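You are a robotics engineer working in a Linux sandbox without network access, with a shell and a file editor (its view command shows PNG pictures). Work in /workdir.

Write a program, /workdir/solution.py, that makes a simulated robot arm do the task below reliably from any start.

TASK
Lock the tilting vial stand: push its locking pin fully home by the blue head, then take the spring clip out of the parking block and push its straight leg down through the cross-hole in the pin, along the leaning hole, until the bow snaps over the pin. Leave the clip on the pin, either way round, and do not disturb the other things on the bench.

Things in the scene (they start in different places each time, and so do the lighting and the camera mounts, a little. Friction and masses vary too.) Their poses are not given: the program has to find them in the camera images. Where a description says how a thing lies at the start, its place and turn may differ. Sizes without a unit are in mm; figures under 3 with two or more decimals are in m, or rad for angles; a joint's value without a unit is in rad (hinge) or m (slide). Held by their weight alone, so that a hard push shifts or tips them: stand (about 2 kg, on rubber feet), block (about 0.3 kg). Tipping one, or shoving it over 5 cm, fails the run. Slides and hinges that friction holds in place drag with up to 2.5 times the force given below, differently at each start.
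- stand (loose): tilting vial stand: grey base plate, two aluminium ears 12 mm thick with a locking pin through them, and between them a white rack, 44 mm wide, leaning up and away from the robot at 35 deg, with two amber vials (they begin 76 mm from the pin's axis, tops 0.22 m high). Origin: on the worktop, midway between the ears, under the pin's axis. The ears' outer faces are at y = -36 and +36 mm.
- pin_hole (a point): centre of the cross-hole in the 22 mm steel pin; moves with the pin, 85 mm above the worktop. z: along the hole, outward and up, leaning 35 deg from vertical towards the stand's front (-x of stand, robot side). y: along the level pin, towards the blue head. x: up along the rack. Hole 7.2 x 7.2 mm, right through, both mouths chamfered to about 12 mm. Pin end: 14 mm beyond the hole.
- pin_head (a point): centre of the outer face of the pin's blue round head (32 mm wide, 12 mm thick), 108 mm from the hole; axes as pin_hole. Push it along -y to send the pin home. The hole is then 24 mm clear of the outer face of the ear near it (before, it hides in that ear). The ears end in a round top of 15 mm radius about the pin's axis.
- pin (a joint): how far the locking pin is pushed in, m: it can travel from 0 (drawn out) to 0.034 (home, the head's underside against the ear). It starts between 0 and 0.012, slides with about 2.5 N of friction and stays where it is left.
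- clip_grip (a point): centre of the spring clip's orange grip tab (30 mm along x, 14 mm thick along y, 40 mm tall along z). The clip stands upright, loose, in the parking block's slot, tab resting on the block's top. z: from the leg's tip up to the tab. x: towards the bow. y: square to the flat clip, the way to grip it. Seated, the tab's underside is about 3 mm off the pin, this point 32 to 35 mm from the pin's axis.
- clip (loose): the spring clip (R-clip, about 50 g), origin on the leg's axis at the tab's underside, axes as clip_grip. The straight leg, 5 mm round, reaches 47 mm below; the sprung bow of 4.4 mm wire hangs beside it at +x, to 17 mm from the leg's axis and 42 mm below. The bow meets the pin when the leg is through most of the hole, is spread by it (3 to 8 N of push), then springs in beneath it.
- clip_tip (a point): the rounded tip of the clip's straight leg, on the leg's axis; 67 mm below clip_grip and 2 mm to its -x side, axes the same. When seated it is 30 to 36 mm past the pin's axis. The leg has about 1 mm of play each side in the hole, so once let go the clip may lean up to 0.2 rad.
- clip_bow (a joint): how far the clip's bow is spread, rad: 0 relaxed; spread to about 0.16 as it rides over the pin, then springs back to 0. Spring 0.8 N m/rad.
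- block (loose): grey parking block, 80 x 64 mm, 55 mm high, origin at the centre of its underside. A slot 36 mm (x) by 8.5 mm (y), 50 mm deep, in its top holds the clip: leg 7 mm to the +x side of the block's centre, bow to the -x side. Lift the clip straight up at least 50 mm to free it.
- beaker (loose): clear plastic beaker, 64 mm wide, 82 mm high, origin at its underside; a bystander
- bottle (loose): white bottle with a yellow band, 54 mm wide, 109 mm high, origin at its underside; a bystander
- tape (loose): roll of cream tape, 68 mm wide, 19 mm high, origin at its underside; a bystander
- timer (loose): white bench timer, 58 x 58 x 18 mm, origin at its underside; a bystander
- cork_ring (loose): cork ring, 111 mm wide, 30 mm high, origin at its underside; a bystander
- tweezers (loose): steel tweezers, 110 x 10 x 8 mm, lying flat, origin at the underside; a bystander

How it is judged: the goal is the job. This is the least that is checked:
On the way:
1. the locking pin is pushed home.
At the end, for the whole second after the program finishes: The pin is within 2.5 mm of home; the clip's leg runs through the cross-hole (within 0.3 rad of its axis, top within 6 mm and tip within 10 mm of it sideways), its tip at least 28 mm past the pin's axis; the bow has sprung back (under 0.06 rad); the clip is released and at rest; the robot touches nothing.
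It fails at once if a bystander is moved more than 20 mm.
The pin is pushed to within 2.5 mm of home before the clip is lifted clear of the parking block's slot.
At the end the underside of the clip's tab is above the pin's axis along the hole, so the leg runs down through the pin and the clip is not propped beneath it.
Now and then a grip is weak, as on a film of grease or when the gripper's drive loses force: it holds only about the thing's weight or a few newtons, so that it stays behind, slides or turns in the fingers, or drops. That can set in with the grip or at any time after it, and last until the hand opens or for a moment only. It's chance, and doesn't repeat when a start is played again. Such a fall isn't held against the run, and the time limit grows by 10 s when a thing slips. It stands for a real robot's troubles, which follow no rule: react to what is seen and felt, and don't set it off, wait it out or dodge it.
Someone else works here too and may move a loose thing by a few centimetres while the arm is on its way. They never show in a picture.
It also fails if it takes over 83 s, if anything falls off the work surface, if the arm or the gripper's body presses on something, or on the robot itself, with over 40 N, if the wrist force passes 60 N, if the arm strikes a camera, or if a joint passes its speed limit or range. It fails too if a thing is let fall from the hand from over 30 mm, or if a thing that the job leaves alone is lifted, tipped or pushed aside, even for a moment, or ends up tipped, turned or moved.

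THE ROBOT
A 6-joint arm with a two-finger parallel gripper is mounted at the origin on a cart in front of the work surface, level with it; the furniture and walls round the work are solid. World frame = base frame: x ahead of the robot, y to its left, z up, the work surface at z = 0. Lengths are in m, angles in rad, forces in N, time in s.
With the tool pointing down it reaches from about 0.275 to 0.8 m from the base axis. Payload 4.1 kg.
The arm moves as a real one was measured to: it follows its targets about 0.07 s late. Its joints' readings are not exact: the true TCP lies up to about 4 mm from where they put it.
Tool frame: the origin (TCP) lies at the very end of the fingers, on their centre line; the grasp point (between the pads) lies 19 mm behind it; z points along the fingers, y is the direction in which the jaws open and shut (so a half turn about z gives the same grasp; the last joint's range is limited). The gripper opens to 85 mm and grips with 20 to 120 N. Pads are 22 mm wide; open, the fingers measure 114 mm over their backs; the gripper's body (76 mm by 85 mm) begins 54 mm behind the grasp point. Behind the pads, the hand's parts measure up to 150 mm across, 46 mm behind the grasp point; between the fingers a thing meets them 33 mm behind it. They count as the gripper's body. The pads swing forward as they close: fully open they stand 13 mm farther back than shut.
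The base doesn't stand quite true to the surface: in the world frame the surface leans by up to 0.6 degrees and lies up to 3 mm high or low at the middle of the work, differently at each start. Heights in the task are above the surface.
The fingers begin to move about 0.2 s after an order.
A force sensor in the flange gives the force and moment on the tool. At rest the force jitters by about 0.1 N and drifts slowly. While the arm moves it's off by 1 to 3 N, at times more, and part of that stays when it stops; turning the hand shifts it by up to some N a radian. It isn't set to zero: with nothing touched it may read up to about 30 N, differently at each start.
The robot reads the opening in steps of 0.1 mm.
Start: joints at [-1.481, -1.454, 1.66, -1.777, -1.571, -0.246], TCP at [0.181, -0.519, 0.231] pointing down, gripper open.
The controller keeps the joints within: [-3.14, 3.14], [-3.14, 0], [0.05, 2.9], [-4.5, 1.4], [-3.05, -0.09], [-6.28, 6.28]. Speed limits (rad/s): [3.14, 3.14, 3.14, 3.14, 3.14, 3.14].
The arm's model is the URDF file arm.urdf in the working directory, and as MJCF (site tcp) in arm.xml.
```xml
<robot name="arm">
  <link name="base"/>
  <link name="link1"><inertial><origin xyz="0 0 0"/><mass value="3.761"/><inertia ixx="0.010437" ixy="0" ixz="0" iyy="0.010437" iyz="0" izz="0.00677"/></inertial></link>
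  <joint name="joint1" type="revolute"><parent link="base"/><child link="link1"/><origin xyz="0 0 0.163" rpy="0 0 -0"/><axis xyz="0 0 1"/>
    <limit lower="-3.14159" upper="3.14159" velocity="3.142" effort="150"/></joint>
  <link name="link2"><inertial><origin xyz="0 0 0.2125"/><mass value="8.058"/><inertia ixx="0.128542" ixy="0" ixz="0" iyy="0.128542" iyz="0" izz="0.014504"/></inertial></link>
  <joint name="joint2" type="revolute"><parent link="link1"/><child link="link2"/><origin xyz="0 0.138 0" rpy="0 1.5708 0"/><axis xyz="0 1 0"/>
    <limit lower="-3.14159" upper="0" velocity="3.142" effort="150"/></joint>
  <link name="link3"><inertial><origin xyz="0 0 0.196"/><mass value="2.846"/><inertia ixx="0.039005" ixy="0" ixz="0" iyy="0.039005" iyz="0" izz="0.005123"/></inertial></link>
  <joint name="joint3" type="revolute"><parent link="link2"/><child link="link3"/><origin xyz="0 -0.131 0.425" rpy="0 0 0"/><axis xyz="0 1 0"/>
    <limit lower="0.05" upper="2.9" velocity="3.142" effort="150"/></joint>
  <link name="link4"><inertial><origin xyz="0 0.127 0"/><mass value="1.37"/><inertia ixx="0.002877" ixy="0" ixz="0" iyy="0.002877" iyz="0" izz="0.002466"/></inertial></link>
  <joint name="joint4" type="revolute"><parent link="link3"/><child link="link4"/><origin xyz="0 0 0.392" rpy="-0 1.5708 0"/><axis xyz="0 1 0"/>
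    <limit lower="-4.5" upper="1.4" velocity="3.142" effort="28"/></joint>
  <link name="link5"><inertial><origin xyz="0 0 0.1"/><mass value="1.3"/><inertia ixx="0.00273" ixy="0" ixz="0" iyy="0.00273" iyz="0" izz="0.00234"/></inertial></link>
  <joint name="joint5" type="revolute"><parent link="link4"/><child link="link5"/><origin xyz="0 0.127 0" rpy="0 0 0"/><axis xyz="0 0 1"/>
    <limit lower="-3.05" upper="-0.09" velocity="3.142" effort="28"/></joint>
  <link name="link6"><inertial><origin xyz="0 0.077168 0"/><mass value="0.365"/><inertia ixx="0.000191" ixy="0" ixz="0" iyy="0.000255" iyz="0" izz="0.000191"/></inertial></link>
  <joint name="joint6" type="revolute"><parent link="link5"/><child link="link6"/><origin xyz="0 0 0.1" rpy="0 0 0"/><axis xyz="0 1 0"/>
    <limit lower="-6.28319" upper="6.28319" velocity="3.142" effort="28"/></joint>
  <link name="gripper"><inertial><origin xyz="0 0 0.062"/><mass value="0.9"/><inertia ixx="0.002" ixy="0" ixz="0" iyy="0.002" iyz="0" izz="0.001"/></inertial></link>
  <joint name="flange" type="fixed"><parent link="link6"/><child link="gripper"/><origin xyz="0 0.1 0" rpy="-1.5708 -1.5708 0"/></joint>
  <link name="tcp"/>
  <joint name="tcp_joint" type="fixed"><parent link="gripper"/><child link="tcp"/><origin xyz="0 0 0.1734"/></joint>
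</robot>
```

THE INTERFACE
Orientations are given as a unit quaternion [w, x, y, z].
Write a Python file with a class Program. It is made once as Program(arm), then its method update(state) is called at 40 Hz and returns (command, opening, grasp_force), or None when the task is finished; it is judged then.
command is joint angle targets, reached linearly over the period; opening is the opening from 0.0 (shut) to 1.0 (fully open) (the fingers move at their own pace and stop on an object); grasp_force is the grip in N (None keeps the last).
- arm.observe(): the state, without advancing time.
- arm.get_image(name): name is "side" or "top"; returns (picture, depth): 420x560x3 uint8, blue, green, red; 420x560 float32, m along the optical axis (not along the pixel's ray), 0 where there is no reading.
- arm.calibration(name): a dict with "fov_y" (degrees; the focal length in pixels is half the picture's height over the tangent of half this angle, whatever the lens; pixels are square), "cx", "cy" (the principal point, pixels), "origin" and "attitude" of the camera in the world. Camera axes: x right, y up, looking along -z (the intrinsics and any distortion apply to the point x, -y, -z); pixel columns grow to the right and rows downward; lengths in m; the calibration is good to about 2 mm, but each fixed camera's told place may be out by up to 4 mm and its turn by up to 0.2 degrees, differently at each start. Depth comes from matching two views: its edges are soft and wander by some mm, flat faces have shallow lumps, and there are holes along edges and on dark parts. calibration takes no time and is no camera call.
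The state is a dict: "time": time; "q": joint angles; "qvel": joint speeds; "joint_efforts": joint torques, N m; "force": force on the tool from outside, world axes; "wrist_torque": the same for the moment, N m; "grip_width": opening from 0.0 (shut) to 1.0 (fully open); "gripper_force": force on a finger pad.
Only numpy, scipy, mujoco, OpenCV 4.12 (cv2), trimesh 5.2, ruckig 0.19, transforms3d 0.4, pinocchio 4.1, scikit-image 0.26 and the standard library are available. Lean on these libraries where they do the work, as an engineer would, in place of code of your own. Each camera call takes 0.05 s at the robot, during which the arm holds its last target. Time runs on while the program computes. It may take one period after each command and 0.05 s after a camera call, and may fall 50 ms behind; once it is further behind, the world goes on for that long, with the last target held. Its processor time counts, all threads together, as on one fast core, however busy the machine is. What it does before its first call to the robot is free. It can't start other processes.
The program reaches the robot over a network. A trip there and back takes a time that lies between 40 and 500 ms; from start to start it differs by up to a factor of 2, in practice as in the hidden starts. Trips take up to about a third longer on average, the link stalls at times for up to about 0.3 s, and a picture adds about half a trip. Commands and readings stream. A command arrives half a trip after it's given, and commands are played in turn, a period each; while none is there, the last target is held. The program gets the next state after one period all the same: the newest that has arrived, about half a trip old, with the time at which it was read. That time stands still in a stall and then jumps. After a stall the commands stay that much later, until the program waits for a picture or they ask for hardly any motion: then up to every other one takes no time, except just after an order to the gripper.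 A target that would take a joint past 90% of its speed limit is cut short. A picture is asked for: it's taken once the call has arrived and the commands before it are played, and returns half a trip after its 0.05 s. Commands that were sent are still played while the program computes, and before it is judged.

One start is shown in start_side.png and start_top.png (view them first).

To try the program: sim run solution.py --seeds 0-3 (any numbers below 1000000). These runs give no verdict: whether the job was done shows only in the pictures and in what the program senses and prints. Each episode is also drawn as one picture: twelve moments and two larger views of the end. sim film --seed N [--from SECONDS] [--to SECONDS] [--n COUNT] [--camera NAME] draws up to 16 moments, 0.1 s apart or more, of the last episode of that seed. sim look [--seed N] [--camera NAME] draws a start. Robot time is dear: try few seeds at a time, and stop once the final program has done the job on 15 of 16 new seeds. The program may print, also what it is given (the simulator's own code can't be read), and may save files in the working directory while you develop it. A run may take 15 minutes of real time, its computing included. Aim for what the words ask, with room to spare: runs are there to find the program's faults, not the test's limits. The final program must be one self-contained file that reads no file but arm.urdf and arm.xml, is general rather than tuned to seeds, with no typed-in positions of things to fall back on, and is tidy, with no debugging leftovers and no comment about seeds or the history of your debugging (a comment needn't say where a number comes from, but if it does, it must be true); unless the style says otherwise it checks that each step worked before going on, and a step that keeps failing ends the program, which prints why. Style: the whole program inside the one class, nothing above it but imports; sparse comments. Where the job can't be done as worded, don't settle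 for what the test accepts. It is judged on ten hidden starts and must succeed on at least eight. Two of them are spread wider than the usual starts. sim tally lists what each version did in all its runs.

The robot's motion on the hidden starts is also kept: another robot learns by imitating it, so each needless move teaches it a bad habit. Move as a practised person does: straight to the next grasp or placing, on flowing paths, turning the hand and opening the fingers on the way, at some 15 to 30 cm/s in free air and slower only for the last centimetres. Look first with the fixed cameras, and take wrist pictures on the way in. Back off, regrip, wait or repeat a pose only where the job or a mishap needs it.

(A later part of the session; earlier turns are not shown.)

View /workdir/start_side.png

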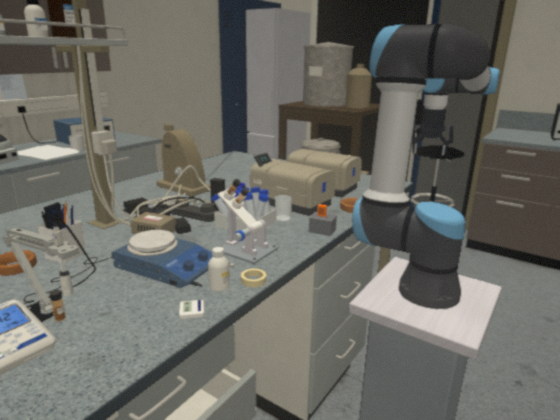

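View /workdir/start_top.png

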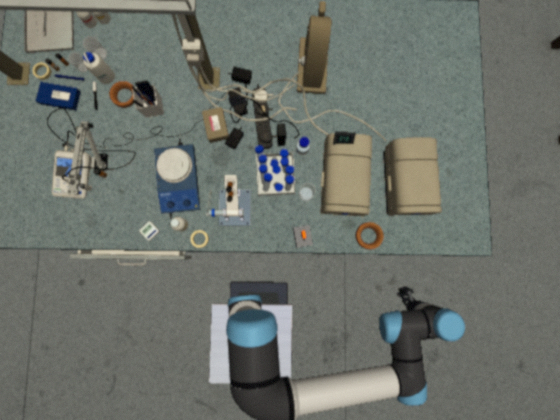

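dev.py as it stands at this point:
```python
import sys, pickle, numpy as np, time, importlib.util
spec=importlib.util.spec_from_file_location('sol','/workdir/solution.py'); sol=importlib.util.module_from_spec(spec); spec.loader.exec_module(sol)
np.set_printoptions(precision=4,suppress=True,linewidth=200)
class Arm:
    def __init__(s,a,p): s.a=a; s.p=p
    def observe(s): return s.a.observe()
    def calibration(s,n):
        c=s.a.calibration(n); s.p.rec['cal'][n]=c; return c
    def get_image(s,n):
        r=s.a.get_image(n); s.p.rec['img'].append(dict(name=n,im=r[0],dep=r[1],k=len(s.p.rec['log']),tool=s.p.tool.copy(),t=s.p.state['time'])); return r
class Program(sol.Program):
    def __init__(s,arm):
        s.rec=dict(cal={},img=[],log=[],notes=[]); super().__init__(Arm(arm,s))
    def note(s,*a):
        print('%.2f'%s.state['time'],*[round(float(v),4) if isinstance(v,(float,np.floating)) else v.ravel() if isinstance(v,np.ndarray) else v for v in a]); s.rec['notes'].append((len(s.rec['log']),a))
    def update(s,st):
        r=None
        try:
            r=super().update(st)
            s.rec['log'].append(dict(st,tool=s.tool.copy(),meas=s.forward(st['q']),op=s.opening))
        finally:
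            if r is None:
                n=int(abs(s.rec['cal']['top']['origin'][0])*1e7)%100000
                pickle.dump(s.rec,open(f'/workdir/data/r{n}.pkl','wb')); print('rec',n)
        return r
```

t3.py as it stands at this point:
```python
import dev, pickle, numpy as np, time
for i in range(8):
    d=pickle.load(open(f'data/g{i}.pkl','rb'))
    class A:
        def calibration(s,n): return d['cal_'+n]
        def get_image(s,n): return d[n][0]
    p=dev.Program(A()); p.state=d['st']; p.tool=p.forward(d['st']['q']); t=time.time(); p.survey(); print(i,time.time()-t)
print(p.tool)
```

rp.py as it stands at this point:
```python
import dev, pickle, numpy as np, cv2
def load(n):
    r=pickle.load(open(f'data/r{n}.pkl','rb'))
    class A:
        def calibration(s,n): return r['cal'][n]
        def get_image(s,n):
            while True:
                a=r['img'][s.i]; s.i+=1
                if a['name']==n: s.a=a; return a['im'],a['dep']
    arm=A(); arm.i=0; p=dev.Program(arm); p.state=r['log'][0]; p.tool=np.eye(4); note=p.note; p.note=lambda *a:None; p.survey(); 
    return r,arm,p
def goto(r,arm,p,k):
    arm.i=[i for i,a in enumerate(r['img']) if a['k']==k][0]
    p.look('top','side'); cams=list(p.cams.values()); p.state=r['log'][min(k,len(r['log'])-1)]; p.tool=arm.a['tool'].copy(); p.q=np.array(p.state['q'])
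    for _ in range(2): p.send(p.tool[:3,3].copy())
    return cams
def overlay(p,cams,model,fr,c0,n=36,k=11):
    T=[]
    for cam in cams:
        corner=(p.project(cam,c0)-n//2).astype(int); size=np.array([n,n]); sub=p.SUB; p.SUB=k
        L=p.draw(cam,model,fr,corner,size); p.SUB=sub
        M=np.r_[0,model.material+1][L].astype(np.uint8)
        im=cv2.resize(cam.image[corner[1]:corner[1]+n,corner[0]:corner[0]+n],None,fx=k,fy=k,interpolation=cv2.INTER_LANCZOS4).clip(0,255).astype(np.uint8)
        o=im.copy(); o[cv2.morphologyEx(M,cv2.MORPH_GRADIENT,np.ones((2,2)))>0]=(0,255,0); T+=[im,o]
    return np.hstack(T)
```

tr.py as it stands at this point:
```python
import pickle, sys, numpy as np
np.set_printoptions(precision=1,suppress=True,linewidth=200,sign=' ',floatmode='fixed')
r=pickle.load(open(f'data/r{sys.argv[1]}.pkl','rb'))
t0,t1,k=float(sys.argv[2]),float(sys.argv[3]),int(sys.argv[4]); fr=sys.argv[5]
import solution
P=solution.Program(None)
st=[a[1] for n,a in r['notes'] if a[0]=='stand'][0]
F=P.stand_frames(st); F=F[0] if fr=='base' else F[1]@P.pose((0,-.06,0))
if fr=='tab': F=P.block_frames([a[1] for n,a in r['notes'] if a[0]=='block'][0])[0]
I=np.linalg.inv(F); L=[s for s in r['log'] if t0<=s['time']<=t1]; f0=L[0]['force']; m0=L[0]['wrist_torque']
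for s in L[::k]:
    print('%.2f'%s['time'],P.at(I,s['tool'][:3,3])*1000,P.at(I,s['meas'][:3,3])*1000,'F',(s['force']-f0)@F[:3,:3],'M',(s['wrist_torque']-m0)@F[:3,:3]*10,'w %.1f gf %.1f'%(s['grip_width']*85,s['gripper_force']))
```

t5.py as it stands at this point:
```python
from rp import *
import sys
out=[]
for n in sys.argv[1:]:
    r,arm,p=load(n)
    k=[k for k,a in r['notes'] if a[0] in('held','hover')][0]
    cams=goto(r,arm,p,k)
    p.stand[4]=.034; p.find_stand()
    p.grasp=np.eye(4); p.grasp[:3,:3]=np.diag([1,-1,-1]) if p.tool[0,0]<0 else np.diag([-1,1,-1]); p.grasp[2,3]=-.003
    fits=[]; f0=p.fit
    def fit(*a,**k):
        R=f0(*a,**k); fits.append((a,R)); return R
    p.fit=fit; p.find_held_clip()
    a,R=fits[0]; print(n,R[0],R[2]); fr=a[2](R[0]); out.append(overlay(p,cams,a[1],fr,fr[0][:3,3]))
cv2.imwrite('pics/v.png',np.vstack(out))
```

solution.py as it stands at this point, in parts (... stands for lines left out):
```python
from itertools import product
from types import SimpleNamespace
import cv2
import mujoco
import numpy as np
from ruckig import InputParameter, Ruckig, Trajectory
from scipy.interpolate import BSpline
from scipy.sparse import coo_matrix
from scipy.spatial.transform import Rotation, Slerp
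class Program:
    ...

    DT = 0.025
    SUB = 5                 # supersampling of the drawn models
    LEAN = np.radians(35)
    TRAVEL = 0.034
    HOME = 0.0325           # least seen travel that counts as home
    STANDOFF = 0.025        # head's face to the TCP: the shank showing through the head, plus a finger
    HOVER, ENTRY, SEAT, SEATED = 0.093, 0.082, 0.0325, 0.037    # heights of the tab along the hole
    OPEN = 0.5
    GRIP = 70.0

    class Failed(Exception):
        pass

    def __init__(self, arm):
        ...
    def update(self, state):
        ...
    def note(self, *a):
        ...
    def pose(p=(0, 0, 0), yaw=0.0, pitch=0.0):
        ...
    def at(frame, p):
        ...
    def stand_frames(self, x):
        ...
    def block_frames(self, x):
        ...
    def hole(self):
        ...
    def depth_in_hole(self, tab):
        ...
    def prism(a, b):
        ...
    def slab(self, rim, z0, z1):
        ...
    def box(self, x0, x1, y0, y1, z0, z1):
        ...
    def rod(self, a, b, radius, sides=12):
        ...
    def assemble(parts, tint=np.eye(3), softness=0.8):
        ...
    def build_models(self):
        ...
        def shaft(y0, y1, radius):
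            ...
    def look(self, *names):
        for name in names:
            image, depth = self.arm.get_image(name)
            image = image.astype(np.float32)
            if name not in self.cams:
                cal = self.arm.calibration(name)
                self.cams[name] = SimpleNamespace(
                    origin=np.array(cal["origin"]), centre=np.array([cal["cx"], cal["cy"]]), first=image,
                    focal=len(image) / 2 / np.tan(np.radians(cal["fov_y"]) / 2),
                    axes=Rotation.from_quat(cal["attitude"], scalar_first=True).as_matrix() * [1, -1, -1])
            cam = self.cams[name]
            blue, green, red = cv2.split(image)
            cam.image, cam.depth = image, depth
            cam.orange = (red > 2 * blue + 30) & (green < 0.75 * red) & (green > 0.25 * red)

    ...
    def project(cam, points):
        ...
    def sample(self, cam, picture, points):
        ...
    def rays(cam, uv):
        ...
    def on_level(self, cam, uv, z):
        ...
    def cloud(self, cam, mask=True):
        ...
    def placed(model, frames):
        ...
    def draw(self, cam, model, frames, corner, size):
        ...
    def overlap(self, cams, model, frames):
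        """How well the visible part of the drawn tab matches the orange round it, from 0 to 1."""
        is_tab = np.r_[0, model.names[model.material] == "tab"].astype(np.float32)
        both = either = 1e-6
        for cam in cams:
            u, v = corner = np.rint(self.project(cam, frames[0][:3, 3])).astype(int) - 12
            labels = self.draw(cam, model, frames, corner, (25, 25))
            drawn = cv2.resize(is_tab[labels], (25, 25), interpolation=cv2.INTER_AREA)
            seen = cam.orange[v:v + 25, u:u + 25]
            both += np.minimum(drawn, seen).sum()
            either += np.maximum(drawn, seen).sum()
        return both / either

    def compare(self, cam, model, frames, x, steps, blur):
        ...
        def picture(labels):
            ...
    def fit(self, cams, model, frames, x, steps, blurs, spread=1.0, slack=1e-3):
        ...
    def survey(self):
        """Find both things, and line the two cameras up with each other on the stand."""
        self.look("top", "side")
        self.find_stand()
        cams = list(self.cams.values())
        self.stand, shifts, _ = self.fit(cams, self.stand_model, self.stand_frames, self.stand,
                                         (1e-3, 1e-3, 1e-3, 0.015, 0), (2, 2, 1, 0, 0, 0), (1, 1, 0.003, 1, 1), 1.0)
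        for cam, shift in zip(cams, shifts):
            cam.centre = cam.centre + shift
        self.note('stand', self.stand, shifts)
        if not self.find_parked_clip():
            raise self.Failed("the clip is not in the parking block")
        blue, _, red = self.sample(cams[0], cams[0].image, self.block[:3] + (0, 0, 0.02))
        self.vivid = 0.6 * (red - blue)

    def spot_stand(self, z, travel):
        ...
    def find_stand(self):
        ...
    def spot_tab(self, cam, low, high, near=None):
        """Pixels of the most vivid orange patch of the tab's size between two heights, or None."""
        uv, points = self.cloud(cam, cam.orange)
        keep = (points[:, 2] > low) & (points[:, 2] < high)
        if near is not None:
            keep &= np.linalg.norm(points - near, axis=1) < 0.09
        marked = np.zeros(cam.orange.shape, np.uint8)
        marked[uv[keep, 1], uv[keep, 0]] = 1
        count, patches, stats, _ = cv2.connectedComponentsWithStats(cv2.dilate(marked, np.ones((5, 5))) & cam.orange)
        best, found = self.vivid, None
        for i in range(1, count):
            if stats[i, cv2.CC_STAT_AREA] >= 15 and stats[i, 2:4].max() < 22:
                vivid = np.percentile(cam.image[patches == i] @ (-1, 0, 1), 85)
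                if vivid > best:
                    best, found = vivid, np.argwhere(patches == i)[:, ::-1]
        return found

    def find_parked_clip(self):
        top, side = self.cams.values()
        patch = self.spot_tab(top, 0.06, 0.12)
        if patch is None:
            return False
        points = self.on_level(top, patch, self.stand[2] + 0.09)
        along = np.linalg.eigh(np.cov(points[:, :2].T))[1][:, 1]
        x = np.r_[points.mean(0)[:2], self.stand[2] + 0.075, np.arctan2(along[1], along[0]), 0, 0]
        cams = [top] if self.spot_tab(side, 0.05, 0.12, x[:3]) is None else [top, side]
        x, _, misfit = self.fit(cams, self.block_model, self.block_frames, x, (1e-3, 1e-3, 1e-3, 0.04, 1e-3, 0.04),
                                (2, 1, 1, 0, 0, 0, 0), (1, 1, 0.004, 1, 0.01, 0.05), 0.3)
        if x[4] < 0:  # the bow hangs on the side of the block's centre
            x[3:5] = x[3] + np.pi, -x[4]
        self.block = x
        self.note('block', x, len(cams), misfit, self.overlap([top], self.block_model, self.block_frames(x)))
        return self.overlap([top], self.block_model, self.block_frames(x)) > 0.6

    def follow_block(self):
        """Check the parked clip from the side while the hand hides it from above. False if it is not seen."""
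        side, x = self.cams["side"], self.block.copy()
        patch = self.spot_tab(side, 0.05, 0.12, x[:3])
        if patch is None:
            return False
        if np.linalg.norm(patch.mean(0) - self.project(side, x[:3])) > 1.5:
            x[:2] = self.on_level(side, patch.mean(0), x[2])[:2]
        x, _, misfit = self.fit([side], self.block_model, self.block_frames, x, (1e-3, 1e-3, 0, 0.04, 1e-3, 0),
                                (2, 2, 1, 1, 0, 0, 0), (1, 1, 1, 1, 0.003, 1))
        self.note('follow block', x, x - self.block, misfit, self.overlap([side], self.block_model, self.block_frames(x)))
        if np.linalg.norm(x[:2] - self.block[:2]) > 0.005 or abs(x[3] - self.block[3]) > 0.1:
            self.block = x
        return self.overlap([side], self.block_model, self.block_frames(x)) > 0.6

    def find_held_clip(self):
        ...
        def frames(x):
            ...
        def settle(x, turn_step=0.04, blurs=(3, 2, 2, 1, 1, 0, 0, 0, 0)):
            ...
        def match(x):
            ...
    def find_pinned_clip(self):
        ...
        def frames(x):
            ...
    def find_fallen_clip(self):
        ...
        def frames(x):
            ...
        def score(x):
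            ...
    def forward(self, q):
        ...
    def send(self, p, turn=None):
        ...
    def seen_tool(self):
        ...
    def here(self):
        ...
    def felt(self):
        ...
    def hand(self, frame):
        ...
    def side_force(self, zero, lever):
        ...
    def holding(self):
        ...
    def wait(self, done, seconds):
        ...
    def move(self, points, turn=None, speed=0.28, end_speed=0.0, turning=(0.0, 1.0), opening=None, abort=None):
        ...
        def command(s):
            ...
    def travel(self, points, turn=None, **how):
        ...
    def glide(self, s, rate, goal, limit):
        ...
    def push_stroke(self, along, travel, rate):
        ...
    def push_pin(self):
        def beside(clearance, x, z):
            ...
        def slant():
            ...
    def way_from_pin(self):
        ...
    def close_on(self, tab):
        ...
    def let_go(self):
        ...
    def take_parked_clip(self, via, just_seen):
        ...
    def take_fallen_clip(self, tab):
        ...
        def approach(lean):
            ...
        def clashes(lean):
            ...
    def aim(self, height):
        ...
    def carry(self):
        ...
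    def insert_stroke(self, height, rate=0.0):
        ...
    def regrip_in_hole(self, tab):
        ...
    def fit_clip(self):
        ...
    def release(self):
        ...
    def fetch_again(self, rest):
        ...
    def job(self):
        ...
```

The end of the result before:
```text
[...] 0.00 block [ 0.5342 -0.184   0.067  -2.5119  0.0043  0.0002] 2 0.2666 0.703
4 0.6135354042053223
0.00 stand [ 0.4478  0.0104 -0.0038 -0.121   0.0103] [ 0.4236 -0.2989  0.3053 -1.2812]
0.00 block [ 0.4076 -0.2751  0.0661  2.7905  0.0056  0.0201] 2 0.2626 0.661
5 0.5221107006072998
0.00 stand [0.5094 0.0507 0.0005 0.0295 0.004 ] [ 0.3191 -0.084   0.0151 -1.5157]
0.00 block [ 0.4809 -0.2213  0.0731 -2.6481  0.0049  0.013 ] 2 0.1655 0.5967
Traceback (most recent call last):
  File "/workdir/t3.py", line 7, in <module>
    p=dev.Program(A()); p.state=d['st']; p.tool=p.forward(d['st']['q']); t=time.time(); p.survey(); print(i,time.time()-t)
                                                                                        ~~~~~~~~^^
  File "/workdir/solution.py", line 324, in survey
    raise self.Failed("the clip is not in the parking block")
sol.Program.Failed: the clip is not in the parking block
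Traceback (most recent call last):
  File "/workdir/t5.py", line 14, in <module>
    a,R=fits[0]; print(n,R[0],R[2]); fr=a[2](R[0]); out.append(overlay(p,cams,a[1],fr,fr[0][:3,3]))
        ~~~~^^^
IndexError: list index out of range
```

```bash
cd /workdir; cat > t7.py <<'E'
import dev, pickle, numpy as np, cv2
rows=[]
for i in range(8):
    d=pickle.load(open(f'data/g{i}.pkl','rb'))
    class A:
        def calibration(s,n): return d['cal_'+n]
        def get_image(s,n): return d[n][0]
    p=dev.Program(A()); p.note=lambda *a:None; p.state=d['st']
    try: p.survey()
    except p.Failed: pass
    t,s=p.cams.values(); b=p.block[:3]
    print(i,'top',p.sample(t,t.image,b+(0,0,.02)),'side',p.sample(s,s.image,b),p.sample(s,s.image,b+(0,0,.02)),'beige',p.sample(t,t.image,np.array([.6,-.32,.17])),p.sample(s,s.image,np.array([.6,-.25,.1])),'vial',p.sample(t,t.image,p.at(p.stand_frames(p.stand)[1],(.14,0,.04))),'cork',max(t.image[220:255,350:390].reshape(-1,3),key=lambda c:c[2]-c[0]))
E
python t7.py
```

```text
Traceback (most recent call last):
  File "/workdir/t7.py", line 9, in <module>
    try: p.survey()
         ~~~~~~~~^^
  File "/workdir/solution.py", line 315, in survey
    self.look("top", "side")
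    ~~~~~~~~~^^^^^^^^^^^^^^^
  File "/workdir/solution.py", line 167, in look
    image, depth = self.arm.get_image(name)
                   ~~~~~~~~~~~~~~~~~~^^^^^^
  File "/workdir/dev.py", line 10, in get_image
    r=s.a.get_image(n); s.p.rec['img'].append(dict(name=n,im=r[0],dep=r[1],k=len(s.p.rec['log']),tool=s.p.tool.copy(),t=s.p.state['time'])); return r
                                                                                                      ^^^^^^^^
AttributeError: 'Program' object has no attribute 'tool'
```

```bash
cd /workdir; sed -i "s/p.state=d\['st'\]$/p.state=d['st']; p.tool=np.eye(4)/" t7.py; python t7.py
```

```text
0 top [ 14. 133. 248.] side [ 12.  68. 138.] [ 74. 135. 219.] beige [129. 161. 176.] [101. 120. 129.] vial [ 41.  76. 122.] cork [ 48. 101. 168.]
1 top [ 26. 123. 233.] side [  0.  74. 159.] [ 11. 131. 247.] beige [114. 155. 171.] [100. 126. 139.] vial [ 28.  71. 117.] cork [ 41.  97. 157.]
2 top [  8. 130. 240.] side [  0. 100. 213.] [ 42. 146. 250.] beige [136. 172. 182.] [127. 154. 166.] vial [ 19.  61. 106.] cork [ 50. 101. 167.]
3 top [ 39. 139. 248.] side [ 15.  54. 112.] [  0. 128. 247.] beige [131. 160. 173.] [ 89. 108. 115.] vial [ 34.  72. 110.] cork [ 50. 102. 167.]
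4 top [ 36. 134. 220.] side [ 44.  76. 135.] [ 52. 146. 245.] beige [136. 153. 154.] [101. 123. 132.] vial [ 32.  71. 117.] cork [ 44.  89. 142.]
5 top [ 33. 153. 223.] side [  0.  54. 121.] [ 87. 177. 249.] beige [141. 154. 154.] [ 80. 100. 110.] vial [ 22.  64. 110.] cork [ 39.  85. 135.]
6 top [ 50. 133. 210.] side [  1.  62. 126.] [ 20. 131. 234.] beige [125. 143. 143.] [ 90. 106. 112.] vial [ 49.  76. 110.] cork [ 51.  88. 133.]
7 top [ 22. 162. 228.] side [ 46.  84. 145.] [ 54. 174. 250.] beige [136. 151. 155.] [124. 144. 150.] vial [ 36.  75. 118.] cork [ 43.  91. 143.]
```

```bash
cd /workdir; python - <<'E'
s=open('solution.py').read()
s=s.replace("(red > 2 * blue + 30) & (green < 0.75 * red) & (green > 0.25 * red)","(red > 1.4 * blue + 40) & (green < 0.85 * red) & (green > 0.25 * red)")
s=s.replace("self.vivid = 0.6 * (red - blue)","self.vivid = 0.65 * (red - blue)").replace("if vivid > best:","if vivid > best * (1 if cam is self.cams['top'] else 1):" if 0 else "if vivid > best:")
s=s.replace("best, found = self.vivid, None","best, found = self.vivid if cam is self.cams[\"top\"] else 0, None")
s=s.replace("self.block_frames(x)) > 0.6","self.block_frames(x)) > 0.55")
open('solution.py','w').write(s)
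s=open('t5.py').read()
s=s.replace("p.fit=fit;","p.fit=fit; p.opening=0; del p.note;")
open('t5.py','w').write(s)
E
export OMP_NUM_THREADS=1 OPENBLAS_NUM_THREADS=1; python t3.py | grep block; python t5.py 97606 35118 37409 74890 && sim run dev.py --seeds 3-6
```

```text
0.00 block [ 0.4541 -0.2261  0.0714 -2.7497  0.0053 -0.0041] 2 0.1664 0.8105
0.00 block [ 0.4548 -0.2178  0.072   2.899   0.006   0.0124] 2 0.1637 0.8047
0.00 block [ 0.4741 -0.1678  0.0693  2.8829  0.0041  0.0186] 2 0.1707 0.7902
0.00 block [ 0.455  -0.1952  0.0697  3.0084  0.0051  0.0186] 2 0.2158 0.8546
0.00 block [ 0.5343 -0.1839  0.0671 -2.5035  0.0044 -0.0079] 2 0.2656 0.7593
0.00 block [ 0.4074 -0.2751  0.066   2.7784  0.0054  0.0324] 2 0.2606 0.8364
0.00 block [ 0.4808 -0.221   0.0733 -2.631   0.0049 -0.0029] 2 0.1639 0.6769
0.00 block [ 0.4245 -0.1285  0.0701 -2.6629  0.0051  0.0202] 2 0.1858 0.8207
13.94 held [-0.0035 -0.0024  0.0023 -0.0006 -0.0073  0.004 ] 0.6339
13.94 tab in hole frame [-0.0065  0.0019  0.0932]
97606 [-0.0035 -0.0024  0.0023 -0.0006 -0.0073  0.004 ] 0.041054355443984836
12.67 held [-0.0026 -0.0015  0.0009 -0.0025 -0.0032  0.0001] 0.7015
12.67 tab in hole frame [-0.0061  0.0003  0.0952]
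35118 [-0.0026 -0.0015  0.0009 -0.0025 -0.0032  0.0001] 0.04472228390442229
12.29 held [-0.     -0.0052  0.0061 -0.0037 -0.0063  0.0004] 0.6714
12.29 tab in hole frame [-0.006   0.0005  0.0925]
37409 [-0.     -0.0052  0.0061 -0.0037 -0.0063  0.0004] 0.05543657601928342
12.59 held [-0.002   0.0014 -0.0003 -0.0003 -0.0021 -0.0121] 0.6698
12.59 tab in hole frame [-0.0041 -0.0007  0.0945]
74890 [-0.002   0.0014 -0.0003 -0.0003 -0.0021 -0.0121] 0.04324025521141167
seed 3: ran (19.55 s, 0.85 s of it while the program computed)
  peaks (forces smoothed over 0.04 s; joint_speed as a share of its limit): {'wrist_N': 7.84, 'joint_speed': 0.41}; upsets: ['stand was moved 25 mm at 3.0 s']
  printed:
    0.00 find stand 1 [0.5271 0.1059 0.     0.042  0.0038] 0.2327
    0.00 stand [ 0.5269  0.1074 -0.0014  0.0327  0.0038] [ 0.2276 -0.1058 -0.3745 -1.2351]
    0.00 block [ 0.4541 -0.1943  0.071   3.0062  0.0049  0.0161] 2 0.2196 0.8174
    4.22 find stand 2 [ 0.5139  0.1283 -0.0014  0.04    0.0035] 0.2284
    7.10 push 0.0126 0.0431 0.0437 4.8162 5.8341
    7.10 offset along 0.0014
    9.50 follow block [ 0.4538 -0.1946  0.071   3.012   0.005   0.0161] [-0.0003 -0.0003  0.      0.0058  0.0001  0.    ] 0.2428 0.825
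    10.93 grip 12.6734 69.2393
    12.80 find stand 1 [ 0.514   0.1283 -0.0014  0.0395  0.0336] 0.2991
    12.80 held [-0.0032  0.0003  0.0001  0.0038 -0.0027 -0.0453] 0.5858
    12.80 tab in hole frame [-0.0013 -0.0002  0.0958]
    16.02 stroke end 0.0333 0.248 [ 0.0002 -0.     -0.    ]
    16.02 find stand 1 [ 0.5143  0.1289 -0.0014  0.0299  0.0338] 0.4441
    16.02 held [-0.0018  0.0002 -0.0017  0.0003  0.003  -0.0094] 0.6241
    16.02 tab in hole frame [-0.0029 -0.001   0.031 ]
    17.69 find stand 1 [ 0.5138  0.1286 -0.0014  0.0332  0.0337] 0.3178
    17.69 pinned [-0.0077 -0.0019  0.0271 -0.1653] 0.8253
    Done: the pin is home and the clip is seated on it.
    rec 74890
seed 4: ran (21.4 s, 0.5 s of it while the program computed)
  peaks (forces smoothed over 0.04 s; joint_speed as a share of its limit): {'wrist_N': 8.16, 'joint_speed': 0.58}
  printed:
    0.00 find stand 1 [ 0.441   0.0474  0.     -0.2095  0.0048] 0.1864
    0.00 stand [ 0.4456  0.0455 -0.0031 -0.2063  0.0048] [-0.5476  1.179   0.8533 -1.6392]
    0.00 block [ 0.5351 -0.1833  0.0681 -2.5137  0.0045  0.0019] 2 0.2628 0.7434
    3.91 find stand 1 [ 0.4457  0.0457 -0.0031 -0.2093  0.0049] 0.1848
    6.67 push 0.0166 0.0457 0.0466 4.0419 5.9047
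    6.67 offset along -0.0026
    8.94 follow block [ 0.5372 -0.1857  0.0681 -2.4948  0.0043  0.0019] [ 0.0021 -0.0024  0.      0.019  -0.0002  0.    ] 0.5106 0.805
    10.31 grip 13.1471 68.6932
    11.03 aborted
    11.71 follow block [ 0.5376 -0.1857  0.0681 -2.4901  0.0045  0.0019] [ 0.0025 -0.0024  0.      0.0236 -0.      0.    ] 0.5078 0.7991
    13.07 grip 13.0287 68.8313
    15.18 find stand 1 [ 0.4457  0.0459 -0.0031 -0.2126  0.0349] 0.2209
    15.18 held [-0.0026 -0.0004  0.0038 -0.0032 -0.0085 -0.0003] 0.6325
    15.18 tab in hole frame [-0.0077 -0.      0.0976]
    18.16 stroke end 0.0334 0.653 [0. 0. 0.]
    18.16 find stand 1 [ 0.446   0.0458 -0.0031 -0.2126  0.0348] 0.3406
    18.16 held [-0.0025 -0.      0.0044 -0.     -0.0043 -0.0658] 0.6311
    18.16 tab in hole frame [-0.0039  0.0001  0.0336]
    19.66 find stand 1 [ 0.4457  0.0459 -0.0031 -0.2123  0.0346] 0.2668
    19.66 pinned [-0.0067 -0.0015  0.0296 -0.1645] 0.8472
    Done: the pin is home and the clip is seated on it.
    rec 15629
seed 5: ran (23.67 s, 0.82 s of it while the program computed)
  peaks (forces smoothed over 0.04 s; joint_speed as a share of its limit): {'wrist_N': 6.44, 'joint_speed': 0.43}
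  printed:
    0.00 find stand 1 [ 0.4485  0.0083  0.     -0.1192  0.0103] 0.1934
    0.00 stand [ 0.4468  0.009  -0.0028 -0.1218  0.0103] [ 0.0727 -0.5321 -0.1808 -0.9301]
    0.00 block [ 0.4067 -0.2766  0.067   2.7996  0.0057  0.0124] 2 0.2619 0.8444
    3.83 find stand 1 [ 0.4468  0.0088 -0.0028 -0.1188  0.01  ] 0.1946
    6.44 push 0.0155 0.0394 0.0403 3.4336 5.3568
    6.44 offset along -0.0015
    8.74 follow block [ 0.4073 -0.2765  0.067   2.7758  0.0052  0.0124] [ 0.0006  0.      0.     -0.0238 -0.0005  0.    ] 0.3525 0.4051
    11.03 find stand 1 [ 0.4467  0.0087 -0.0028 -0.1204  0.0355] 0.2057
    11.03 block [ 0.4065 -0.2754  0.0675  2.8303  0.0055 -0.0133] 2 0.261 0.7965
    13.43 follow block [ 0.4066 -0.2752  0.0675  2.8014  0.0052 -0.0133] [ 0.0002  0.0002  0.     -0.0289 -0.0004  0.    ] 0.3488 0.4011
    14.88 grip 12.9102 70.709
    16.68 find stand 1 [ 0.4468  0.0087 -0.0028 -0.1205  0.0356] 0.2332
    16.68 held [-0.0052 -0.0002  0.0019  0.0034 -0.006  -0.0365] 0.5864
    16.68 tab in hole frame [-0.0036  0.0008  0.098 ]
    19.97 stroke end 0.0334 -0.4006 [-0.0006  0.     -0.    ]
    19.97 find stand 1 [ 0.447   0.0087 -0.0028 -0.1201  0.0353] 0.3014
    19.97 held [-0.0047  0.0002  0.0022  0.0046 -0.0028 -0.0086] 0.5494
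    19.97 held again [-0.0046  0.      0.0026  0.0043 -0.0033  0.0212] 0.5602
    19.97 tab in hole frame [-0.003   0.0001  0.033 ]
    21.82 find stand 1 [ 0.4468  0.0087 -0.0028 -0.1197  0.0354] 0.2619
    21.82 pinned [-0.0074 -0.0002  0.0286 -0.1424] 0.7713
    Done: the pin is home and the clip is seated on it.
    rec 62683
seed 6: ran (23.17 s, 0.53 s of it while the program computed)
  peaks (forces smoothed over 0.04 s; joint_speed as a share of its limit): {'wrist_N': 8.99, 'joint_speed': 0.4}
  printed:
    0.00 find stand 1 [0.5098 0.0493 0.     0.0343 0.004 ] 0.1644
    0.00 stand [0.509  0.0514 0.0006 0.0306 0.004 ] [ 0.5297 -0.1897  0.068  -1.5454]
    0.00 block [ 0.4806 -0.2204  0.0733 -2.6416  0.0049  0.0056] 2 0.1683 0.6923
    4.00 find stand 1 [0.509  0.0512 0.0006 0.0351 0.004 ] 0.167
    6.93 push 0.0162 0.0462 0.0469 4.6409 5.4567
    6.93 offset along -0.0022
    9.17 follow block [ 0.4802 -0.2211  0.0733 -2.6578  0.0053  0.0056] [-0.0004 -0.0006  0.     -0.0161  0.0004  0.    ] 0.2198 0.827
    10.65 grip 12.9102 70.7766
    11.46 aborted
    12.21 follow block [ 0.4803 -0.221   0.0733 -2.6558  0.0053  0.0056] [-0.0003 -0.0005  0.     -0.0142  0.0004  0.    ] 0.2203 0.844
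    13.70 grip 12.7918 69.106
    15.45 find stand 1 [0.5091 0.0517 0.0006 0.0284 0.034 ] 0.2245
    15.45 held [-0.004  -0.0005 -0.0003  0.0013 -0.0037 -0.0048] 0.5946
    15.45 tab in hole frame [-0.0041 -0.0004  0.0971]
    19.48 stroke end 0.0333 1.5518 [-0.0007  0.     -0.    ]
    19.48 find stand 1 [0.5094 0.0517 0.0006 0.0274 0.034 ] 0.3177
    19.48 held [-0.0035 -0.0002  0.0003  0.0034 -0.001  -0.0072] 0.5117
    19.48 held again [-0.0035 -0.0002  0.0003  0.0034 -0.001  -0.0072] 0.5117
    19.48 tab in hole frame [-0.0031  0.0003  0.0333]
    21.33 find stand 1 [0.509  0.0515 0.0006 0.03   0.0338] 0.2409
    21.33 pinned [-0.0071 -0.0016  0.0296 -0.1711] 0.804
    Done: the pin is home and the clip is seated on it.
    rec 50645
seed 3 drawn, picture: /workdir/pics/film_17_3.png
seed 4 drawn, picture: /workdir/pics/film_17_4.png
seed 5 drawn, picture: /workdir/pics/film_17_5.png
seed 6 drawn, picture: /workdir/pics/film_17_6.png
4 run
```

```bash
cd /workdir; python - <<'E'
s=open('solution.py').read()
s=s.replace('''            seen = cam.orange[v:v + 25, u:u + 25]
            both += np.minimum(drawn, seen).sum()
            either += np.maximum(drawn, seen).sum()
''','''            window = np.s_[v:v + 25, u:u + 25]
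            near = cam.depth[window] < (frames[0][:3, 3] - cam.origin) @ cam.axes[:, 2] + 0.05
            both += np.minimum(drawn, cam.orange[window]).sum()
            either += np.maximum(drawn, cam.orange[window] & near).sum()
''').replace("0.093, 0.082, 0.0325, 0.037","0.093, 0.082, 0.0325, 0.0365")
open('solution.py','w').write(s)
E
cat > t8.py <<'E'
from rp import *
import sys
for n in sys.argv[1:]:
    r,arm,p=load(n); del p.note
    k=[k for k,a in r['notes'] if a[0]=='follow block'][0]
    arm.i=[i for i,a in enumerate(r['img']) if a['k']==k][0]; p.look('side'); print(p.follow_block())
E
python t8.py 62683 15629; python tr.py 15629 10.1 11.5 2 tab; sim run dev.py --seeds 7-12 | grep -v "find stand\|drawn"
```

View /workdir/pics/film_17_4.png

```text
0.00 follow block [ 0.4073 -0.2765  0.067   2.7758  0.0052  0.0124] [ 0.0006  0.      0.     -0.0238 -0.0005  0.    ] 0.3525 0.6702
True
0.00 follow block [ 0.5372 -0.1857  0.0681 -2.4948  0.0043  0.0019] [ 0.0021 -0.0024  0.      0.019  -0.0002  0.    ] 0.5106 0.805
True
10.11 [ 1.9  1.7 -3.0] [ 1.9  1.7 -3.0] F [ 0.0  0.0  0.0] M [ 0.0  0.0  0.0] w 40.0 gf 0.0
10.15 [ 1.9  1.7 -3.0] [ 1.9  1.7 -3.0] F [ 0.3 -0.1  0.0] M [-0.0  0.1  0.1] w 34.2 gf 0.0
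10.20 [ 1.9  1.7 -3.0] [ 1.9  1.7 -3.0] F [ 0.1 -0.2  0.1] M [-0.1  0.0 -0.1] w 26.8 gf 0.0
10.26 [ 1.9  1.7 -3.0] [ 1.9  1.7 -3.0] F [ 0.4 -0.1  0.2] M [-0.0  0.1  0.1] w 18.1 gf 0.0
10.31 [ 1.9  1.7 -3.0] [ 1.9  1.8 -2.9] F [ 0.2 -0.2  0.9] M [-0.5 -0.2  0.0] w 13.1 gf 68.7
10.36 [ 1.9  1.7 -2.6] [ 1.9  1.8 -2.9] F [-0.0  0.1  1.5] M [-0.0  0.3  0.0] w 13.1 gf 68.9
10.41 [ 1.9  1.7 -1.4] [ 1.9  1.8 -2.9] F [ 0.3 -0.2  1.5] M [ 0.0  0.3  0.0] w 13.1 gf 68.9
10.46 [ 1.9  1.7  1.5] [ 1.9  1.8 -2.9] F [ 0.1  0.0  0.5] M [ 0.5  0.2 -0.2] w 13.1 gf 68.9
10.51 [ 1.9  1.7  6.1] [ 1.9  1.7 -2.6] F [ 0.4 -0.3 -0.9] M [-0.2  0.1 -0.0] w 13.1 gf 68.7
10.56 [  1.9   1.7  12.4] [ 2.0  1.6 -1.6] F [-0.2  0.2 -2.2] M [-0.3  0.2 -0.0] w 13.5 gf 36.4
10.61 [  1.9   1.7  20.5] [ 2.0  1.5  0.9] F [ 0.4 -0.7 -1.9] M [-0.3  0.2 -0.0] w 13.9 gf 6.9
10.66 [  1.9   1.7  30.2] [ 2.0  1.5  5.1] F [ 0.3 -0.2 -2.0] M [-0.4  0.3 -0.0] w 13.9 gf 3.0
10.71 [  1.9   1.7  40.8] [  2.0   1.5  11.2] F [ 0.4  0.1 -2.3] M [-0.5  0.0 -0.1] w 13.9 gf 2.1
10.76 [  1.9   1.7  51.8] [  2.0   1.5  18.9] F [ 1.1  0.4 -2.5] M [-0.6 -0.2 -0.1] w 13.9 gf 1.6
10.81 [  1.9   1.7  62.8] [  2.0   1.5  28.3] F [ 0.3  0.8 -1.4] M [-0.3 -0.0 -0.1] w 13.9 gf 1.3
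10.86 [  1.9   1.7  73.8] [  2.0   1.6  38.8] F [-0.1 -0.5 -1.1] M [-0.3  0.2  0.1] w 9.7 gf 0.0
10.91 [  1.9   1.7  83.8] [  1.9   1.7  49.8] F [ 0.9 -0.2 -0.6] M [-0.2  0.0 -0.1] w 1.8 gf 0.0
10.96 [  2.0   1.4  90.0] [  1.9   1.8  60.8] F [-0.7  1.1 -0.1] M [ 0.0  0.3 -0.0] w 0.0 gf 0.0
11.01 [  2.1   0.6  92.4] [  1.9   1.8  71.8] F [ 0.1 -0.9  0.3] M [-0.1  0.0 -0.1] w 0.0 gf 0.0
11.06 [  2.1   0.6  92.3] [  1.8   1.9  81.9] F [-0.4 -1.3  1.4] M [ 0.0  0.2  0.1] w 0.0 gf 0.0
11.11 [  2.1   0.6  91.6] [  1.8   1.7  89.0] F [ 0.6 -0.0  1.2] M [ 0.1 -0.0 -0.0] w 0.0 gf 0.0
11.16 [  2.1   0.6  89.5] [  1.8   1.2  92.3] F [ 0.2 -0.3  1.5] M [-0.5  0.2 -0.0] w 0.0 gf 0.0
11.21 [  2.1   0.7  85.8] [  1.9   0.8  92.7] F [ 0.2 -0.3  0.3] M [-0.4 -0.0  0.1] w 0.0 gf 0.0
11.26 [  2.0   0.9  80.4] [  2.0   0.7  91.9] F [ 0.1 -0.9  0.5] M [-0.6 -0.0 -0.1] w 0.0 gf 0.0
11.31 [  2.0   1.0  73.9] [  2.0   0.8  90.0] F [ 0.5 -0.6  0.5] M [-0.4  0.0 -0.2] w 0.0 gf 0.0
11.36 [  2.0   1.2  67.0] [  2.0   0.9  86.6] F [ 1.1 -1.0  1.2] M [-0.3  0.0 -0.2] w 5.9 gf 0.0
11.41 [  2.0   1.4  60.1] [  2.0   1.0  81.5] F [-0.1 -0.8 -0.4] M [-0.3  0.1 -0.1] w 13.3 gf 0.0
11.46 [  1.9   1.5  54.1] [  2.0   1.2  75.2] F [-0.5  0.2  0.9] M [ 0.1 -0.1 -0.1] w 20.7 gf 0.0
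seed 7: ran (66.23 s, 2.32 s of it while the program computed)
  peaks (forces smoothed over 0.04 s; joint_speed as a share of its limit): {'wrist_N': 7.17, 'joint_speed': 0.54}
  printed:
    0.00 stand [ 0.6034  0.1124  0.0009 -0.1485  0.0048] [ 0.7789 -0.5388 -0.5149 -0.7659]
    0.00 block [ 0.425  -0.1279  0.0713 -2.6542  0.005   0.0087] 2 0.1928 0.8045
    7.12 push 0.0167 0.0459 0.0468 3.0746 4.0964
    7.12 offset along -0.0027
    9.37 follow block [ 0.4257 -0.128   0.0713 -2.6528  0.0053  0.0087] [ 0.0007 -0.0001  0.      0.0014  0.0003  0.    ] 0.2361 0.8093
    10.73 grip 12.7918 69.5287
    12.61 held [-0.0032  0.0001  0.0006 -0.0011 -0.0043 -0.0094] 0.5606
    12.61 tab in hole frame [-0.0064 -0.0001  0.0967]
    16.10 stroke end 0.0334 0.789 [-0.0021  0.0001 -0.    ]
    16.10 held [-0.0019  0.0002 -0.0023  0.0024  0.0022 -0.008 ] 0.5318
    16.10 held again [-0.0018  0.     -0.0022  0.0026  0.0016  0.0171] 0.5383
    16.10 tab in hole frame [-0.0036  0.0001  0.0333]
    17.97 pinned [-0.0086  0.0003  0.0276 -0.1365] 0.8226
    21.65 pinned [-0.0085  0.0003  0.0276 -0.1336] 0.8164
    21.65 block [ 0.5759  0.0591  0.078   5.9586  0.0109 -0.0745] 2 0.3913 0.6791
    25.29 follow block [ 0.6235 -0.0038  0.078   5.6159  0.0178 -0.0745] [ 0.0476 -0.0629  0.     -0.3427  0.0069  0.    ] 0.5153 0.525
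    27.38 grip 0.0 0.0
    28.06 follow block [ 0.6275 -0.0069  0.078   5.4755  0.0223 -0.0745] [ 0.004  -0.0031  0.     -0.1404  0.0045  0.    ] 0.4965 0.4548
    31.50 pinned [-0.0087  0.0002  0.0275 -0.1301] 0.8038
    31.50 block [ 0.5779  0.0579  0.0783  5.9124  0.0069 -0.0782] 2 0.3835 0.6474
    35.15 follow block [ 0.6279 -0.0089  0.0783  5.5863  0.0125 -0.0782] [ 0.0499 -0.0668  0.     -0.3261  0.0056  0.    ] 0.5185 0.488
    37.27 grip 0.0 0.0
    40.64 pinned [-0.0085  0.0003  0.0278 -0.1371] 0.8176
    40.64 block [ 0.5771  0.0584  0.0782  5.9434  0.0093 -0.0695] 2 0.3943 0.6849
    44.26 follow block [ 0.625  -0.0075  0.0782  5.63    0.0148 -0.0695] [ 0.0479 -0.0659  0.     -0.3134  0.0055  0.    ] 0.5178 0.5198
    46.61 grip 0.0 0.0
    49.98 pinned [-0.0083  0.0002  0.0278 -0.1536] 0.8269
    54.82 grip 12.5549 69.7667
    54.82 held [-0.0021  0.0001 -0.0018  0.003  -0.0002 -0.0106] 0.4902
    54.82 held again [-0.0021  0.0001 -0.0016  0.0025 -0.0006  0.0304] 0.4983
    54.82 tab in hole frame [-0.0078  0.0002  0.0302]
    56.52 pinned [-0.0085  0.0009  0.0275 -0.142 ] 0.7844
    60.15 pinned [-0.0083  0.0008  0.0277 -0.1457] 0.8045
    64.85 grip 12.6734 69.8119
    Stopped: the clip could not be put on the pin
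    rec 63651
seed 8: ran (25.1 s, 0.89 s of it while the program computed)
  peaks (forces smoothed over 0.04 s; joint_speed as a share of its limit): {'wrist_N': 29.32, 'joint_speed': 0.49}
  printed:
    0.00 stand [ 0.4359  0.0277 -0.0007  0.2427  0.0024] [ 0.1304 -0.2186  0.1036 -0.8493]
    0.00 block [ 0.4439 -0.1676  0.0722 -2.6233  0.0049 -0.0095] 2 0.1731 0.8132
    6.41 push 0.0138 0.0455 0.0463 5.8571 6.8289
    6.41 offset along 0.0002
    8.36 follow block [ 0.4458 -0.1694  0.0722 -2.6208  0.0053 -0.0095] [ 0.0018 -0.0017  0.      0.0025  0.0004  0.    ] 0.1748 0.8972
    9.73 grip 12.7918 70.9103
    11.28 held [-0.0029 -0.0003 -0.0005  0.0011 -0.0023 -0.0429] 0.6526
    11.28 tab in hole frame [-0.0037 -0.0002  0.096 ]
    14.43 stroke end 0.0333 -0.5715 [-0.0015  0.0001 -0.    ]
    14.43 held [-0.0042 -0.0001 -0.0002  0.0044 -0.0008 -0.0769] 0.6592
    14.43 tab in hole frame [-0.0036  0.0005  0.0336]
    16.04 pinned [-0.0078 -0.0021  0.0296 -0.1133] 0.8061
    19.07 pinned [-0.008  -0.002   0.0294 -0.1066] 0.7884
    19.07 block [ 0.4308 -0.0374  0.0711 -2.8556  0.0085 -0.0031] 2 0.413 0.6059
    22.15 follow block [ 0.4795 -0.1266  0.0711 -2.8923  0.0117 -0.0031] [ 0.0488 -0.0892  0.     -0.0366  0.0032  0.    ] 0.6371 0.3923
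    23.60 aborted
    23.68 aborted
    Stopped: the hand ran into something
    rec 12833
seed 9: ran (19.97 s, 1.02 s of it while the program computed)
  peaks (forces smoothed over 0.04 s; joint_speed as a share of its limit): {'wrist_N': 7.58, 'joint_speed': 0.39}; upsets: ['stand was moved 22 mm at 4.3 s']
  printed:
    0.00 stand [ 0.5671  0.1061 -0.0045 -0.1397  0.0036] [1.1375 0.0871 1.528  0.4982]
    0.00 block [ 0.447  -0.286   0.0704  2.9135  0.0048  0.0032] 2 0.2021 0.7106
    7.42 push 0.0211 0.0513 0.0525 3.4525 5.0022
    7.42 offset along -0.0071
    10.05 follow block [ 0.4486 -0.2865  0.0704  2.9077  0.0035  0.0032] [ 0.0015 -0.0005  0.     -0.0058 -0.0013  0.    ] 0.2679 0.7691
    11.41 grip 12.9102 69.0771
    13.53 held [ 0.0003 -0.0003  0.0048 -0.005  -0.005  -0.0102] 0.6763
    13.53 tab in hole frame [-0.007   0.0011  0.0932]
    16.61 stroke end 0.0334 -0.2475 [0. 0. 0.]
    16.61 held [ 0.0019 -0.0001  0.0016  0.0001 -0.0013 -0.0024] 0.632
    16.61 tab in hole frame [-0.0003 -0.0003  0.0325]
    18.20 pinned [-0.0077 -0.0014  0.0287 -0.1336] 0.8211
    Done: the pin is home and the clip is seated on it.
    rec 12657
seed 10: ran (18.71 s, 0.9 s of it while the program computed)
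  peaks (forces smoothed over 0.04 s; joint_speed as a share of its limit): {'wrist_N': 7.27, 'joint_speed': 0.4}
  printed:
    0.00 stand [ 0.4587 -0.0032 -0.0011 -0.2251  0.007 ] [ 0.4552  0.4961  0.3913 -0.0358]
    0.00 block [ 0.4494 -0.3104  0.0717  2.9201  0.0062  0.0052] 2 0.1615 0.8013
    6.45 push 0.0184 0.0457 0.0469 5.1329 6.3753
    6.45 offset along -0.0044
    8.85 follow block [ 0.4498 -0.3102  0.0717  2.9121  0.0062  0.0052] [ 0.0005  0.0002  0.     -0.008   0.0001  0.    ] 0.164 0.8813
    10.22 grip 12.9102 68.8651
    12.14 held [-0.0018 -0.0001  0.0025 -0.0029 -0.0044 -0.0169] 0.699
    12.14 tab in hole frame [-0.0067 -0.      0.0947]
    15.22 stroke end 0.0334 0.6086 [-0.0006 -0.0002 -0.    ]
    15.22 held [-0.0013  0.      0.003   0.0011 -0.0033  0.0105] 0.7074
    15.22 tab in hole frame [-0.0031 -0.0005  0.0326]
    16.84 pinned [-0.0069 -0.0007  0.0298 -0.1583] 0.8194
    Done: the pin is home and the clip is seated on it.
    rec 96493
seed 11: ran (18.12 s, 0.98 s of it while the program computed)
  peaks (forces smoothed over 0.04 s; joint_speed as a share of its limit): {'wrist_N': 9.06, 'joint_speed': 0.49}
  printed:
    0.00 stand [ 0.4555  0.0364 -0.0014 -0.2391  0.009 ] [ 0.0895  1.8451 -1.7421 -0.6285]
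    0.00 block [ 0.4838 -0.1481  0.072   3.0498  0.0052 -0.004 ] 2 0.1616 0.8416
    6.68 push 0.014 0.0391 0.0403 3.5847 4.6661
    6.68 offset along -0.0
    8.74 follow block [ 0.4844 -0.1486  0.072   3.0485  0.0056 -0.004 ] [ 0.0006 -0.0004  0.     -0.0013  0.0005  0.    ] 0.2448 0.9062
    10.11 grip 12.6734 69.1236
    11.71 held [ 0.0003 -0.0004  0.0009 -0.0022 -0.0019 -0.0143] 0.7796
    11.71 tab in hole frame [-0.0039  0.0004  0.0944]
    14.78 stroke end 0.0331 1.8672 [-0.0009  0.0001  0.    ]
    14.78 held [ 0.0007 -0.0002  0.0007 -0.0011 -0.0011 -0.0153] 0.7183
    14.78 tab in hole frame [-0.0037  0.0001  0.0329]
    16.38 pinned [-0.0075  0.0001  0.0295 -0.173 ] 0.852
    Done: the pin is home and the clip is seated on it.
    rec 38435
seed 12: ran (19.64 s, 0.74 s of it while the program computed)
  peaks (forces smoothed over 0.04 s; joint_speed as a share of its limit): {'wrist_N': 7.74, 'joint_speed': 0.49}
  printed:
    0.00 stand [ 0.4274  0.0464 -0.0003 -0.1674  0.0014] [ 0.4764  0.4763  0.3486 -1.0681]
    0.00 block [ 0.5102 -0.1769  0.0739  2.811   0.0053 -0.0427] 2 0.3131 0.8009
    7.38 push 0.019 0.0517 0.0537 6.163 7.0915
    7.38 offset along -0.005
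    9.60 follow block [ 0.5102 -0.1765  0.0739  2.8774  0.0037 -0.0427] [-0.0001  0.0004  0.      0.0664 -0.0016  0.    ] 0.4995 0.8076
    11.03 grip 12.7918 70.8901
    12.81 held [-0.0007 -0.0002  0.0015 -0.0023 -0.0034  0.0159] 0.6841
    12.81 tab in hole frame [-0.0053  0.0012  0.0949]
    16.08 stroke end 0.0334 1.1632 [-0.0013  0.     -0.    ]
    16.08 held [-0.0009 -0.0001  0.0011  0.0009 -0.0017  0.0086] 0.6976
    16.08 tab in hole frame [-0.0036  0.      0.0332]
    17.81 pinned [-0.0076 -0.0004  0.0294 -0.1807] 0.8638
    Done: the pin is home and the clip is seated on it.
    rec 40228
6 run
```

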